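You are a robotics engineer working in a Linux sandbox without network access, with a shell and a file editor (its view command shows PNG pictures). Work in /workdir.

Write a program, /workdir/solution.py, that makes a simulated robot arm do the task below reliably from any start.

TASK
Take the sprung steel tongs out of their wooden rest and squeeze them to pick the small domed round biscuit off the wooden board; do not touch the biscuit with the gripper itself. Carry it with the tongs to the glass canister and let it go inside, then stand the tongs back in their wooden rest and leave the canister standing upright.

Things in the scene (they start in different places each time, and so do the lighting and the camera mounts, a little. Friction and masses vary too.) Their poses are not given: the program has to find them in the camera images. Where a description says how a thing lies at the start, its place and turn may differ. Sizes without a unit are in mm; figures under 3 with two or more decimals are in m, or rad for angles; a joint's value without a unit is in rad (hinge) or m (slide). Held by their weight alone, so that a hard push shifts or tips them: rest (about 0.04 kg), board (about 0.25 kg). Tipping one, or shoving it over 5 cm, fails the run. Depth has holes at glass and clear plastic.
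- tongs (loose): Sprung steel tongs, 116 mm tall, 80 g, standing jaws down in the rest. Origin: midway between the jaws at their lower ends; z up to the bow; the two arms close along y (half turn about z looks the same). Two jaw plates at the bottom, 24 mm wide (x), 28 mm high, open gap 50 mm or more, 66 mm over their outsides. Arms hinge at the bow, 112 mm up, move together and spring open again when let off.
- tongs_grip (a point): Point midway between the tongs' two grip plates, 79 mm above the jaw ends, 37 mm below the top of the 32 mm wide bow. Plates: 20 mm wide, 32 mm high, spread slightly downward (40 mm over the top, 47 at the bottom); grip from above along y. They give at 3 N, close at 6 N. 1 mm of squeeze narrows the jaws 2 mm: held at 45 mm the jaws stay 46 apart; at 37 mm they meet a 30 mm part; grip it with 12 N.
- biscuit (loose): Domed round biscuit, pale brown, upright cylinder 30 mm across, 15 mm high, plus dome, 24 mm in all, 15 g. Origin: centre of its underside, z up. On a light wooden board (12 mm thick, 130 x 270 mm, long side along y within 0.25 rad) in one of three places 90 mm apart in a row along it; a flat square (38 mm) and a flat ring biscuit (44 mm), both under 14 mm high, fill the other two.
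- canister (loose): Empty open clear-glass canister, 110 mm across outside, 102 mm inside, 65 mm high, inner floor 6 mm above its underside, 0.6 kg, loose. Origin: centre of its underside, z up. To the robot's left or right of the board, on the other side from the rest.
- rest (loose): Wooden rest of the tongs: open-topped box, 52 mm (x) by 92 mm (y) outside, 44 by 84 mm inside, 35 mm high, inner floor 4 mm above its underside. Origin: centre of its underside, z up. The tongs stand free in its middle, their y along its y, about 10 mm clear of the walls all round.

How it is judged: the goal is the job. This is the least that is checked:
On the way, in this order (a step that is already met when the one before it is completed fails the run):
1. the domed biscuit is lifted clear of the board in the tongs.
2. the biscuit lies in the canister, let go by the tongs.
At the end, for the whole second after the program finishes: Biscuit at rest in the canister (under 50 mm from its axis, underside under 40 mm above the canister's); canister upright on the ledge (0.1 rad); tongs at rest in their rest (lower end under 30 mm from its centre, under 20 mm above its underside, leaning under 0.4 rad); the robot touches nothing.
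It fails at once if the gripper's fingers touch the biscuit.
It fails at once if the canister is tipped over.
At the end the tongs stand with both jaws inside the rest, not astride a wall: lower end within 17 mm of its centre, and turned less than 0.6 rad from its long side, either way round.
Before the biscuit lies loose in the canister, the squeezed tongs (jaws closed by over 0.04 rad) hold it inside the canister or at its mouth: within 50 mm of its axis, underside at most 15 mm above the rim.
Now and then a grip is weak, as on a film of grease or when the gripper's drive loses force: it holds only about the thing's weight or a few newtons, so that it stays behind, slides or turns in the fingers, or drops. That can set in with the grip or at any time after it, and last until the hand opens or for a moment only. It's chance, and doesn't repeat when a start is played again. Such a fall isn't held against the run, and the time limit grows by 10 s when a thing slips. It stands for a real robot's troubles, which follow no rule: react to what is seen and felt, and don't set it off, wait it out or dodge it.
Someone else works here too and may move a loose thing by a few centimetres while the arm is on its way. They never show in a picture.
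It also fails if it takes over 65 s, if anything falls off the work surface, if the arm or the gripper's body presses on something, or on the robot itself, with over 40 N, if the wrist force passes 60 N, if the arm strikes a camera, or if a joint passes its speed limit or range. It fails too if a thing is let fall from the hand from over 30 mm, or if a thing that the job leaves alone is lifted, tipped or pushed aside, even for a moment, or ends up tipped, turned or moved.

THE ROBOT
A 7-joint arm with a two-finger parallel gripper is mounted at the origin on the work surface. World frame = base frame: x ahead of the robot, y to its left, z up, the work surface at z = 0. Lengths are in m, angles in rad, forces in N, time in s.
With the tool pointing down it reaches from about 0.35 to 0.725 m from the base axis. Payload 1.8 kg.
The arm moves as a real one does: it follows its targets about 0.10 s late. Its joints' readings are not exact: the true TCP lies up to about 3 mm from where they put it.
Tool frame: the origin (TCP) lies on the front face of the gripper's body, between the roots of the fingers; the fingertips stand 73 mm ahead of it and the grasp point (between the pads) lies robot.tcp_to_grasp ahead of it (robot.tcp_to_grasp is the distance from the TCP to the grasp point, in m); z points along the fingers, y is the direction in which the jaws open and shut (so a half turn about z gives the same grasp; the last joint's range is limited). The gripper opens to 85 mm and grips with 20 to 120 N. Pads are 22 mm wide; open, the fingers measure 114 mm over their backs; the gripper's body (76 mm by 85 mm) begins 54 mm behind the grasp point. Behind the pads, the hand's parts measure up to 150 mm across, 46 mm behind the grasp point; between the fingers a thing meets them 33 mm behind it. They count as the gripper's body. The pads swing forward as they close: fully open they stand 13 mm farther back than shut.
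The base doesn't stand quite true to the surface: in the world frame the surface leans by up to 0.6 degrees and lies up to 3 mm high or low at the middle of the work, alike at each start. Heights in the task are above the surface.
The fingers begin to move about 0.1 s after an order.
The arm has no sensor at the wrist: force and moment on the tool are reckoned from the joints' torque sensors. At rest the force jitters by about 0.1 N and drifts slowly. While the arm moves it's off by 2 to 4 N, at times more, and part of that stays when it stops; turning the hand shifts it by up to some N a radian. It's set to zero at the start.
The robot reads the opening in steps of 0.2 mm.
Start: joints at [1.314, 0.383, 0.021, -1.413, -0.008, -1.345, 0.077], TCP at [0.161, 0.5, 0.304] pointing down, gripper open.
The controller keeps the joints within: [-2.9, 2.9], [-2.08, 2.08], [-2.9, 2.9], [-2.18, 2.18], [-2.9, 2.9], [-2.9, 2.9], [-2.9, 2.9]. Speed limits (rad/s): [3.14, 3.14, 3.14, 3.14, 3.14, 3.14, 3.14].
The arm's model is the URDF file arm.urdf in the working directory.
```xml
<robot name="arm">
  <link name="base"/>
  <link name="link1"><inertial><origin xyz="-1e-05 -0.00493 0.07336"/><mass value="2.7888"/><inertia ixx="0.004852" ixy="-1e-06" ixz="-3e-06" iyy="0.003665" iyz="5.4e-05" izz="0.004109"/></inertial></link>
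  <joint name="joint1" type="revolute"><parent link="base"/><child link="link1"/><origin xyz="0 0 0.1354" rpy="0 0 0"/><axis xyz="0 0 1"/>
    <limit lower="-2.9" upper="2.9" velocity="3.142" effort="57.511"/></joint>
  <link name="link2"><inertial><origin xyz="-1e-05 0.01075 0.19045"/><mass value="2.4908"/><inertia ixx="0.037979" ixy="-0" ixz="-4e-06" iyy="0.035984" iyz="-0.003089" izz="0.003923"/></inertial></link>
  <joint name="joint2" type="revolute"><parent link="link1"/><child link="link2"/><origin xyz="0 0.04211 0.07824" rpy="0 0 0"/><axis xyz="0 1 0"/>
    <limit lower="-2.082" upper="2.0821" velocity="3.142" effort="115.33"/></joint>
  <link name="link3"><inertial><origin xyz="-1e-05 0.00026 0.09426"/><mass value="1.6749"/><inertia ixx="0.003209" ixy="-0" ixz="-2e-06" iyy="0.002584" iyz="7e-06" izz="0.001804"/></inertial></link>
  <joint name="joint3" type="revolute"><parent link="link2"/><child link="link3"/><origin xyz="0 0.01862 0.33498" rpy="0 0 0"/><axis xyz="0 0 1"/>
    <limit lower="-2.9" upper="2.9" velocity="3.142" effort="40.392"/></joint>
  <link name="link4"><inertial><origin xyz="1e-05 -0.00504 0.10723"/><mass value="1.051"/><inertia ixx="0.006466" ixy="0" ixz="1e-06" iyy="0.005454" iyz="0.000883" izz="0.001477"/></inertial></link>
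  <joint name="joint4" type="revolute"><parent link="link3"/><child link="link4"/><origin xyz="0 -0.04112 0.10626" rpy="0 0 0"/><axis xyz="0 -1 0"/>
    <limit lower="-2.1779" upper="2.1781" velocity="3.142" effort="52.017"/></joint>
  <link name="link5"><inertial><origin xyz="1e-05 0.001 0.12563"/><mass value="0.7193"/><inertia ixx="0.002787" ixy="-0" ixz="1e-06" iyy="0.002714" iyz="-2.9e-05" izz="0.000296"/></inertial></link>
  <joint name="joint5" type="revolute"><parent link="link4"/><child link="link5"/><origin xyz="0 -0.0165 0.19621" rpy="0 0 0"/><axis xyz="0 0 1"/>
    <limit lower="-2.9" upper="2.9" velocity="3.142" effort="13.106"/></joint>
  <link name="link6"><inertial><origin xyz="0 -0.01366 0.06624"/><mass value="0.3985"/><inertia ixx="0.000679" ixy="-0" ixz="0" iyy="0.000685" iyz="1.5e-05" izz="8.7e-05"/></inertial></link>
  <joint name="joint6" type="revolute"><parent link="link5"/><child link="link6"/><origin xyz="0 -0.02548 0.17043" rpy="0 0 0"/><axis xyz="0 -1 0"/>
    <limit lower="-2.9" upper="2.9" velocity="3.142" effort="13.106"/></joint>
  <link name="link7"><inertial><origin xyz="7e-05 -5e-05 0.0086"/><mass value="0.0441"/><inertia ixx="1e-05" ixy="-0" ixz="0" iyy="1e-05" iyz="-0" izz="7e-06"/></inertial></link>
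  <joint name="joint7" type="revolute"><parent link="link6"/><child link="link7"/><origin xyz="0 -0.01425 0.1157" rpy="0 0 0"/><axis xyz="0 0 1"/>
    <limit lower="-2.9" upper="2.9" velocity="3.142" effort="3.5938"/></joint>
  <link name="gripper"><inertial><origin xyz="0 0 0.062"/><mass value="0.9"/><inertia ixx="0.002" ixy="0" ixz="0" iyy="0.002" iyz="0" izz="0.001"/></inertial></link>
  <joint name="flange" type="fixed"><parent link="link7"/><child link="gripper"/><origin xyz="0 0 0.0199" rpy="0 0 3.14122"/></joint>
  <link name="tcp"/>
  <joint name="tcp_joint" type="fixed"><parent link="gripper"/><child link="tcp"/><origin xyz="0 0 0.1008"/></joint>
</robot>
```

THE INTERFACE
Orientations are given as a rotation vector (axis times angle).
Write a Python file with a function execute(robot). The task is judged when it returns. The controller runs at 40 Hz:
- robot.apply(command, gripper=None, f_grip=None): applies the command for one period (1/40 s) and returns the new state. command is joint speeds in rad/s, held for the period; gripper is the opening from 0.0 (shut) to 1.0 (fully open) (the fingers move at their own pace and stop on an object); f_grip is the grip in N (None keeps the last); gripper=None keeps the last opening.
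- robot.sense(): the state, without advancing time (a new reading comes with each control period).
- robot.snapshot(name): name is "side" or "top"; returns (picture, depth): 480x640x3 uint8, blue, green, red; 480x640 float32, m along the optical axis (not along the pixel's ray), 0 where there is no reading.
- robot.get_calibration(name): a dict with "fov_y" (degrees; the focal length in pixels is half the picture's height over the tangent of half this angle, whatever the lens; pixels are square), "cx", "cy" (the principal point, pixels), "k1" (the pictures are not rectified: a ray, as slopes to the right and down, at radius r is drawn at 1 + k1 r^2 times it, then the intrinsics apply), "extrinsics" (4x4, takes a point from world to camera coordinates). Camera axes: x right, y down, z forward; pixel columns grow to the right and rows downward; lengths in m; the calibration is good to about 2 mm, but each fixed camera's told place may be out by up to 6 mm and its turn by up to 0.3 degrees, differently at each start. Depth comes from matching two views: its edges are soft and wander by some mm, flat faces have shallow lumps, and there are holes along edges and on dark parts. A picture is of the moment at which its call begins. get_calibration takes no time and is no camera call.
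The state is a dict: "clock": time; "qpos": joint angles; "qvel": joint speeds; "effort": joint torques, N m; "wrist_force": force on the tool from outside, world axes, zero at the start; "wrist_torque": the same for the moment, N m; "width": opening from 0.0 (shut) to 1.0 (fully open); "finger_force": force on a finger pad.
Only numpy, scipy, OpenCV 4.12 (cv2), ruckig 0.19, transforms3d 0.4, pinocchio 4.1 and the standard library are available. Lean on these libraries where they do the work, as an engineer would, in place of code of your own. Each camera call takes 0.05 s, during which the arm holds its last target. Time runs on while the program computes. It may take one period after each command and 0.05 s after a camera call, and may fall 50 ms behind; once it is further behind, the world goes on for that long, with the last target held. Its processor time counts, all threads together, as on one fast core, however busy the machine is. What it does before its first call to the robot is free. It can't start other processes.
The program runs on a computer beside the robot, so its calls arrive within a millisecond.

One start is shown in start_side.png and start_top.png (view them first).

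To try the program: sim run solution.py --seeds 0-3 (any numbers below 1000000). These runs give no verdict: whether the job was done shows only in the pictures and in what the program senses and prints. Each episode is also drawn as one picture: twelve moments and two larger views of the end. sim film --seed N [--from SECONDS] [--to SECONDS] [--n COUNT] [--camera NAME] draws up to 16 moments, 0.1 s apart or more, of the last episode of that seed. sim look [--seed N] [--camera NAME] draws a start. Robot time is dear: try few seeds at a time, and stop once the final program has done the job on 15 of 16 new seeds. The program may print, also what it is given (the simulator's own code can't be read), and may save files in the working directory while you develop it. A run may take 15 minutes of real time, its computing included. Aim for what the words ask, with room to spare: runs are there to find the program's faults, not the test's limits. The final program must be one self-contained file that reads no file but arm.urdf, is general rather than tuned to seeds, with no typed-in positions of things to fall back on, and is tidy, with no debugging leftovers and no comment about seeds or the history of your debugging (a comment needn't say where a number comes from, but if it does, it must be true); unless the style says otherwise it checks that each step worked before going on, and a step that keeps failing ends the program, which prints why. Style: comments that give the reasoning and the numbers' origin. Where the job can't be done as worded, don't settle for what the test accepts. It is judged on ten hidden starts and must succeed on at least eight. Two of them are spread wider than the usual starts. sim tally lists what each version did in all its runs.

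View /workdir/start_side.png

View /workdir/start_top.png

```bash
cd /workdir; ls -la; sim --help; cat arm.urdf | head -5; nproc; python -c "import matplotlib; print(matplotlib.__version__)"
```

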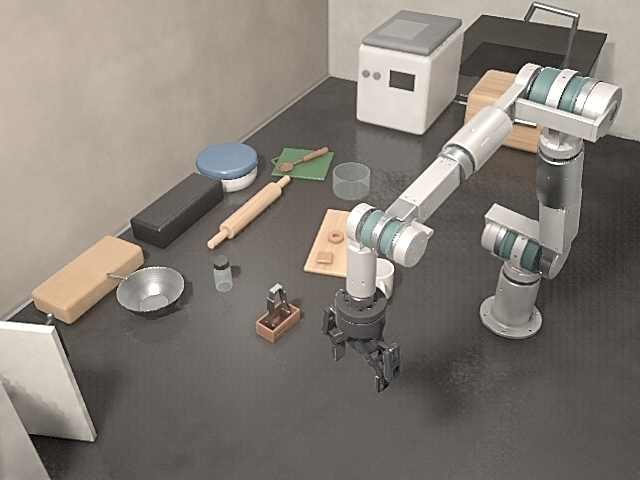

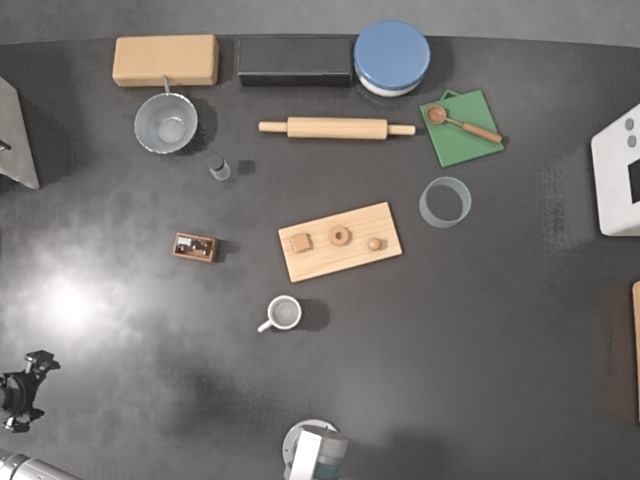

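```text
total 808
drwxr-xr-x  3 agent agent   4096 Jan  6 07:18 .
drwxr-xr-x 23 root  root    4096 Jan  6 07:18 ..
-rw-r--r--  1 agent agent   3451 Jan  1  1970 arm.urdf
drwxr-xr-x  2 agent agent   4096 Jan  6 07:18 pics
-rw-r--r--  1 agent agent 436996 Jan  1  1970 start_side.png
-rw-r--r--  1 agent agent 370274 Jan  1  1970 start_top.png
usage: sim [-h] {run,look,film,tally} ...

positional arguments:
  {run,look,film,tally}

options:
  -h, --help            show this help message and exit
<robot name="arm">
  <link name="base"/>
  <link name="link1"><inertial><origin xyz="-1e-05 -0.00493 0.07336"/><mass value="2.7888"/><inertia ixx="0.004852" ixy="-1e-06" ixz="-3e-06" iyy="0.003665" iyz="5.4e-05" izz="0.004109"/></inertial></link>
  <joint name="joint1" type="revolute"><parent link="base"/><child link="link1"/><origin xyz="0 0 0.1354" rpy="0 0 0"/><axis xyz="0 0 1"/>
    <limit lower="-2.9" upper="2.9" velocity="3.142" effort="57.511"/></joint>
4
Traceback (most recent call last):
  File "<string>", line 1, in <module>
    import matplotlib; print(matplotlib.__version__)
    ^^^^^^^^^^^^^^^^^
ModuleNotFoundError: No module named 'matplotlib'
```

```bash
cd /workdir; sim run --help; sim look --help; sim film --help; ls pics
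mkdir -p dev data
cat > dev/grab.py <<'E'
import numpy as np, pickle, time, os, glob
def execute(robot):
    d={'s':robot.sense()}
    for n in ('top','side'):
        d[n]=[robot.snapshot(n) for _ in range(3)]
        d[n+'_cal']=robot.get_calibration(n)
    k=len(glob.glob('/workdir/data/g*.pkl'))
    pickle.dump(d,open('/workdir/data/g%03d.pkl'%k,'wb'))
    print(k,d['s'],d['top_cal'],d['side_cal'],robot.tcp_to_grasp, [a for a in dir(robot) if not a.startswith('_')])
E
time sim run dev/grab.py --seeds 0
```

```text
usage: sim run [-h] [--seeds SEEDS] [--film] program

positional arguments:
  program

options:
  -h, --help     show this help message and exit
  --seeds SEEDS
  --film
usage: sim look [-h] [--seed SEED] [--camera CAMERA]

options:
  -h, --help       show this help message and exit
  --seed SEED
  --camera CAMERA
usage: sim film [-h] [--seed SEED] [--from START] [--to STOP] [--n N]
                [--camera CAMERA]

options:
  -h, --help       show this help message and exit
  --seed SEED
  --from START
  --to STOP
  --n N
  --camera CAMERA
seed 0: ran (1.6 s)
  peaks (forces smoothed over 0.04 s; joint_speed as a share of its limit): {'wrist_N': 0.82, 'joint_speed': 0.03}
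  printed:
    0 {'clock': 0.0, 'qpos': array([ 1.31562025,  0.38883613,  0.02572792, -1.4172615 ,  0.00237804,
           -1.34224769,  0.07311575]), 'qvel': array([ 0.01737985,  0.00173655, -0.00079365, -0.00018529, -0.02055338,
            0.00949445, -0.00011755]), 'effort': array([-2.63261542e-01, -1.75390981e+01, -9.17522524e-01,  7.37123260e+00,
           -3.99092377e-01, -2.69844948e-02,  9.75049535e-03]), 'wrist_force': array([0., 0., 0.]), 'wrist_torque': array([-0.00193227, -0.00124986, -0.00290644]), 'finger_force': 0.0, 'width': 1.0007142857142857} {'fov_y': 50.51863932411737, 'cx': 321.57954326315104, 'cy': 235.37644834720598, 'k1': -0.1272939552923599, 'extrinsics': array([[-0.00729926, -0.99995922, -0.00531735, -0.00745523],
           [-0.98316267,  0.00814738, -0.18255075,  0.51110778],
           [ 0.18258662,  0.00389534, -0.98318205,  1.12810517],
           [ 0.        ,  0.        ,  0.        ,  1.        ]])} {'fov_y': 42.732905482751356, 'cx': 322.2474371980437, 'cy': 231.76970428268663, 'k1': -0.017638038473211538, 'extrinsics': array([[-0.87377275, -0.48612249,  0.01435615,  0.43532011],
           [-0.30041876,  0.51629841, -0.80198786,  0.21561317],
           [ 0.38245227, -0.705068  , -0.5971678 ,  1.416532  ],
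           [ 0.        ,  0.        ,  0.        ,  1.        ]])} 0.0539 ['Unreachable', 'apply', 'get_calibration', 'sense', 'snapshot', 'tcp_to_grasp']
1 run

real	0m5.437s
user	0m0.024s
sys	0m0.017s
```

```bash
cd /workdir; sed -i 's/    print(k.*/    print(k)/' dev/grab.py; sim run dev/grab.py --seeds 1-11 | grep -A1 printed | grep -v printed | tr '\n' ' '; ls data pics
cat > dev/m.py <<'E'
import pickle,cv2,numpy as np,glob
D=[pickle.load(open(f,'rb')) for f in sorted(glob.glob('data/g*.pkl'))]
for n in('top','side'):
    cv2.imwrite(f'pics/all_{n}.png',np.vstack([np.hstack([d[n][0][0] for d in D[i*3:i*3+3]]) for i in range(4)]))
E
python dev/m.py
```

View /workdir/pics/all_top.png

View /workdir/pics/all_side.png

```text
    1 --     4 --     2 --     3 --     5 --     6 --     7 --     8 --     10 --     9 --     11 data:
g000.pkl
g001.pkl
g002.pkl
g003.pkl
g004.pkl
g005.pkl
g006.pkl
g007.pkl
g008.pkl
g009.pkl
g010.pkl
g011.pkl

pics:
```

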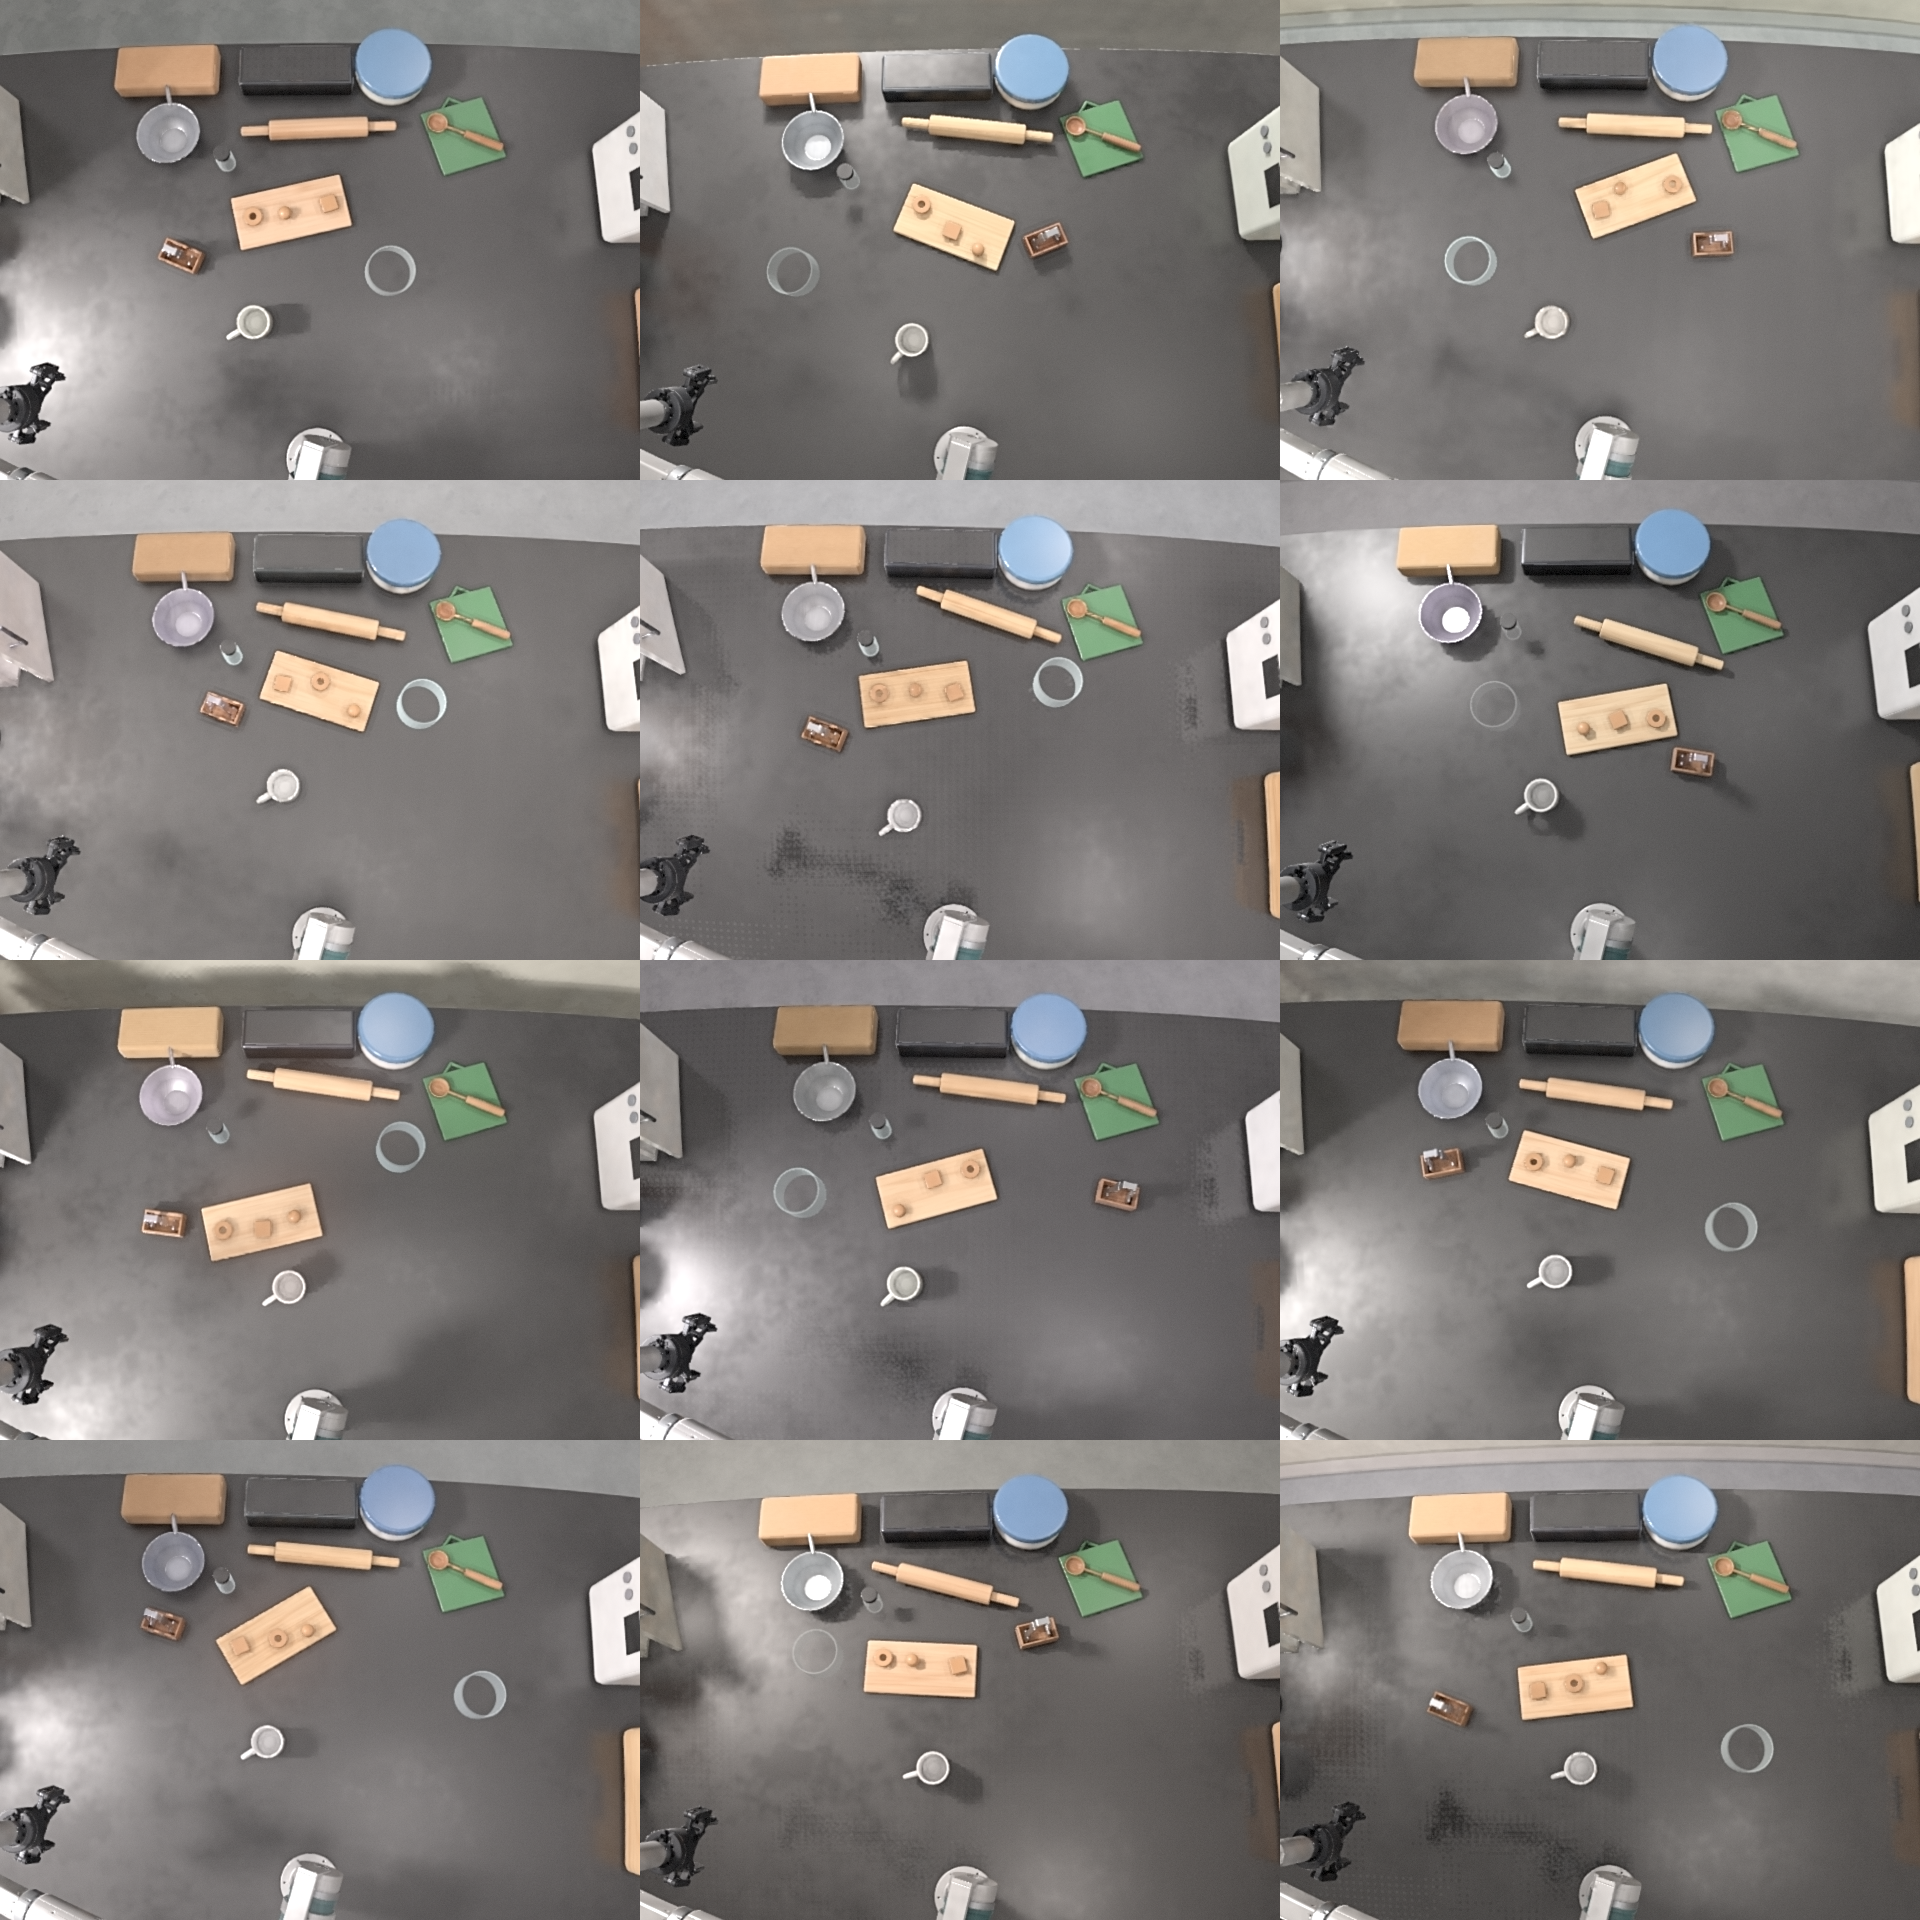

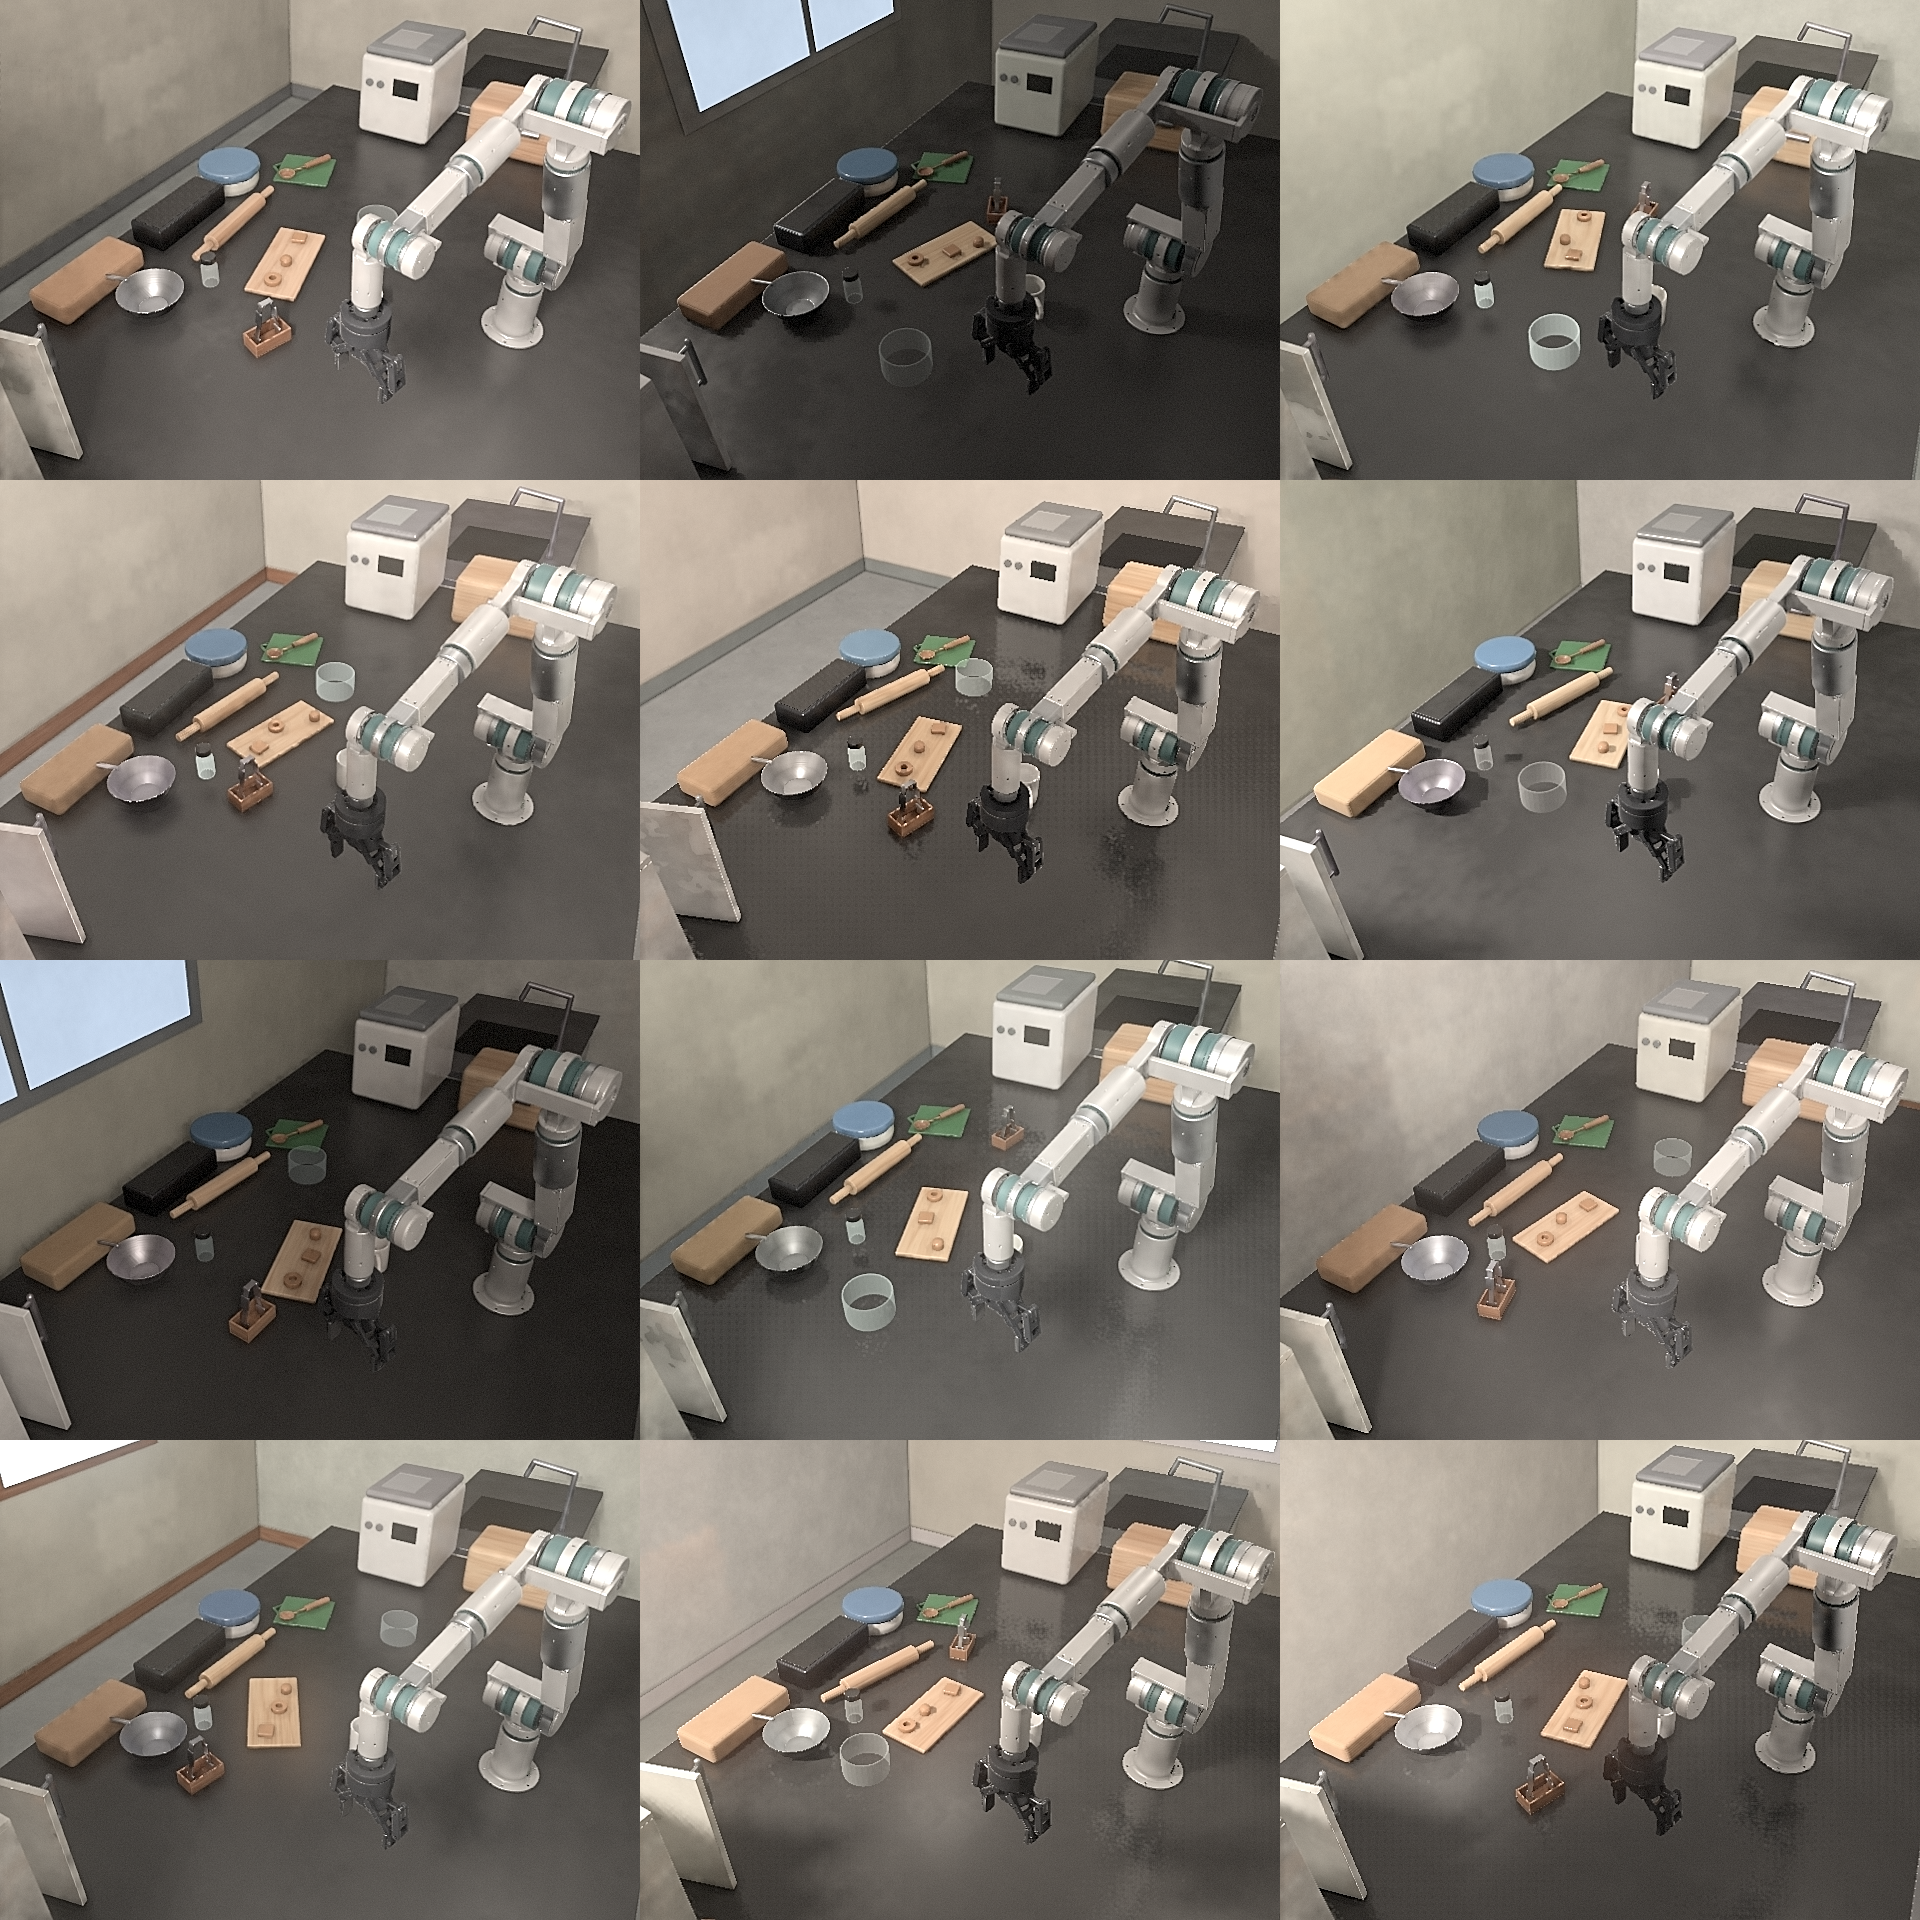

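```bash
cd /workdir; cat > dev/c.py <<'E'
import pickle,cv2,numpy as np,glob
def load(): return [pickle.load(open(f,'rb')) for f in sorted(glob.glob('data/g*.pkl'))]
def cloud(dep,cal):
    f=240/np.tan(np.radians(cal['fov_y'])/2)
    u,v=np.meshgrid(np.arange(640),np.arange(480))
    x=(u-cal['cx'])/f;y=(v-cal['cy'])/f
    xu,yu=x,y
    for _ in range(10):
        s=1+cal['k1']*(xu**2+yu**2);xu,yu=x/s,y/s
    P=np.stack([xu*dep,yu*dep,dep],-1);T=np.linalg.inv(cal['extrinsics'])
    return P@T[:3,:3].T+T[:3,3]
def hm(z,dep,lo=-.01,hi=.06):
    im=cv2.applyColorMap(np.clip((z-lo)/(hi-lo)*255,0,255).astype(np.uint8),cv2.COLORMAP_TURBO);im[dep==0]=0;return im
E
cat > dev/m.py <<'E'
from c import *
D=load()
rows=[]
for i in (0,5,10):
    d=D[i];im,dep=d['top'][0];P=cloud(dep,d['top_cal'])
    s=np.s_[140:320,130:480]
    rows.append(np.hstack([cv2.resize(a[s],None,fx=2.8,fy=2.8,interpolation=cv2.INTER_NEAREST) for a in (im,hm(P[...,2],dep))]))
cv2.imwrite('pics/a.png',np.vstack(rows))
rows=[]
for i in (0,5,10):
    d=D[i];im,dep=d['side'][0];P=cloud(dep,d['side_cal'])
    s=np.s_[170:370,130:480]
    rows.append(np.hstack([cv2.resize(a[s],None,fx=2.8,fy=2.8,interpolation=cv2.INTER_NEAREST) for a in (im,hm(P[...,2],dep,hi=.12))]))
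cv2.imwrite('pics/b.png',np.vstack(rows))
for d in D:
  out=[]
  for n in('top','side'):
    dep=d[n][0][1];P=cloud(dep,d[n+'_cal']);m=(dep>0)&(abs(P[...,2])<.015)&(P[...,0]>.2)&(P[...,0]<.75)&(abs(P[...,1])<.45)
    p=P[m];A=np.c_[p[:,0]-.5,p[:,1],np.ones(len(p))];k=np.ones(len(p),bool)
    for _ in range(5):
        c=np.linalg.lstsq(A[k],p[k,2],rcond=None)[0];r=p[:,2]-A@c;k=abs(r)<2.5*r[k].std()
    d2=d[n][1][1];mm=m&(d2>0)
    out+=[np.round(c*1e3,1),round(r[k].std()*1e3,2),round((dep-d2)[mm].std()*1e3,2),np.linalg.inv(d[n+'_cal']['extrinsics'])[:3,3].round(3)]
  print(*out)
E
python dev/m.py
```

View /workdir/pics/a.png

View /workdir/pics/b.png

```text
[-2.7  8.7  4.7] 2.6 3.51 [ 0.296 -0.016  1.202] [-5.1  8.2 -3.9] 3.13 5.78 [-0.097  1.099  1.013]
[-3.8 12.   1.4] 2.7 3.64 [ 0.279 -0.006  1.224] [-1.2  5.5 -3.6] 3.07 6.11 [-0.097  1.113  1.027]
[-2.9  3.8  2.2] 2.64 3.64 [ 0.304 -0.005  1.23 ] [-2.7 -1.1  8.2] 2.88 5.72 [-0.117  1.123  1.014]
[-3.4  6.6 -3.5] 2.73 3.68 [ 0.28  -0.019  1.227] [-4.5  6.2 -6.4] 3.17 5.96 [-0.081  1.086  1.041]
[1.3 7.  6.6] 2.6 3.62 [0.29  0.011 1.229] [ 2.3  8.6 -0.8] 3.0 5.98 [-0.101  1.117  1.049]
[-2.3  8.1  5.7] 2.62 3.54 [0.289 0.006 1.215] [-2.2  7.7  1.6] 2.96 5.99 [-0.114  1.11   1.033]
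[-2.1  2.2  5.1] 2.6 3.56 [ 0.316 -0.02   1.217] [1.8 6.3 1.7] 3.29 5.77 [-0.096  1.1    1.026]
[1.6 6.  0.1] 2.59 3.56 [ 0.276 -0.015  1.208] [-0.2  6.8  6.7] 3.09 6.11 [-0.115  1.095  1.033]
[-2.   7.6  2.4] 2.67 3.64 [0.311 0.003 1.219] [-3.4  2.4  8.4] 2.9 5.8 [-0.082  1.1    1.051]
[-3.5 10.5  6.9] 2.55 3.57 [ 0.316 -0.015  1.234] [-4.6  9.1 -1.7] 3.42 6.28 [-0.079  1.118  1.052]
[-0.8  6.7  3.8] 2.72 3.65 [ 0.289 -0.006  1.228] [ -2.9   4.4 -10.1] 2.95 6.18 [-0.083  1.115  1.035]
[-6.   6.4  5.3] 2.64 3.64 [ 0.286 -0.014  1.234] [-3.3  7.8  6.2] 3.1 6.76 [-0.09   1.097  1.055]
```

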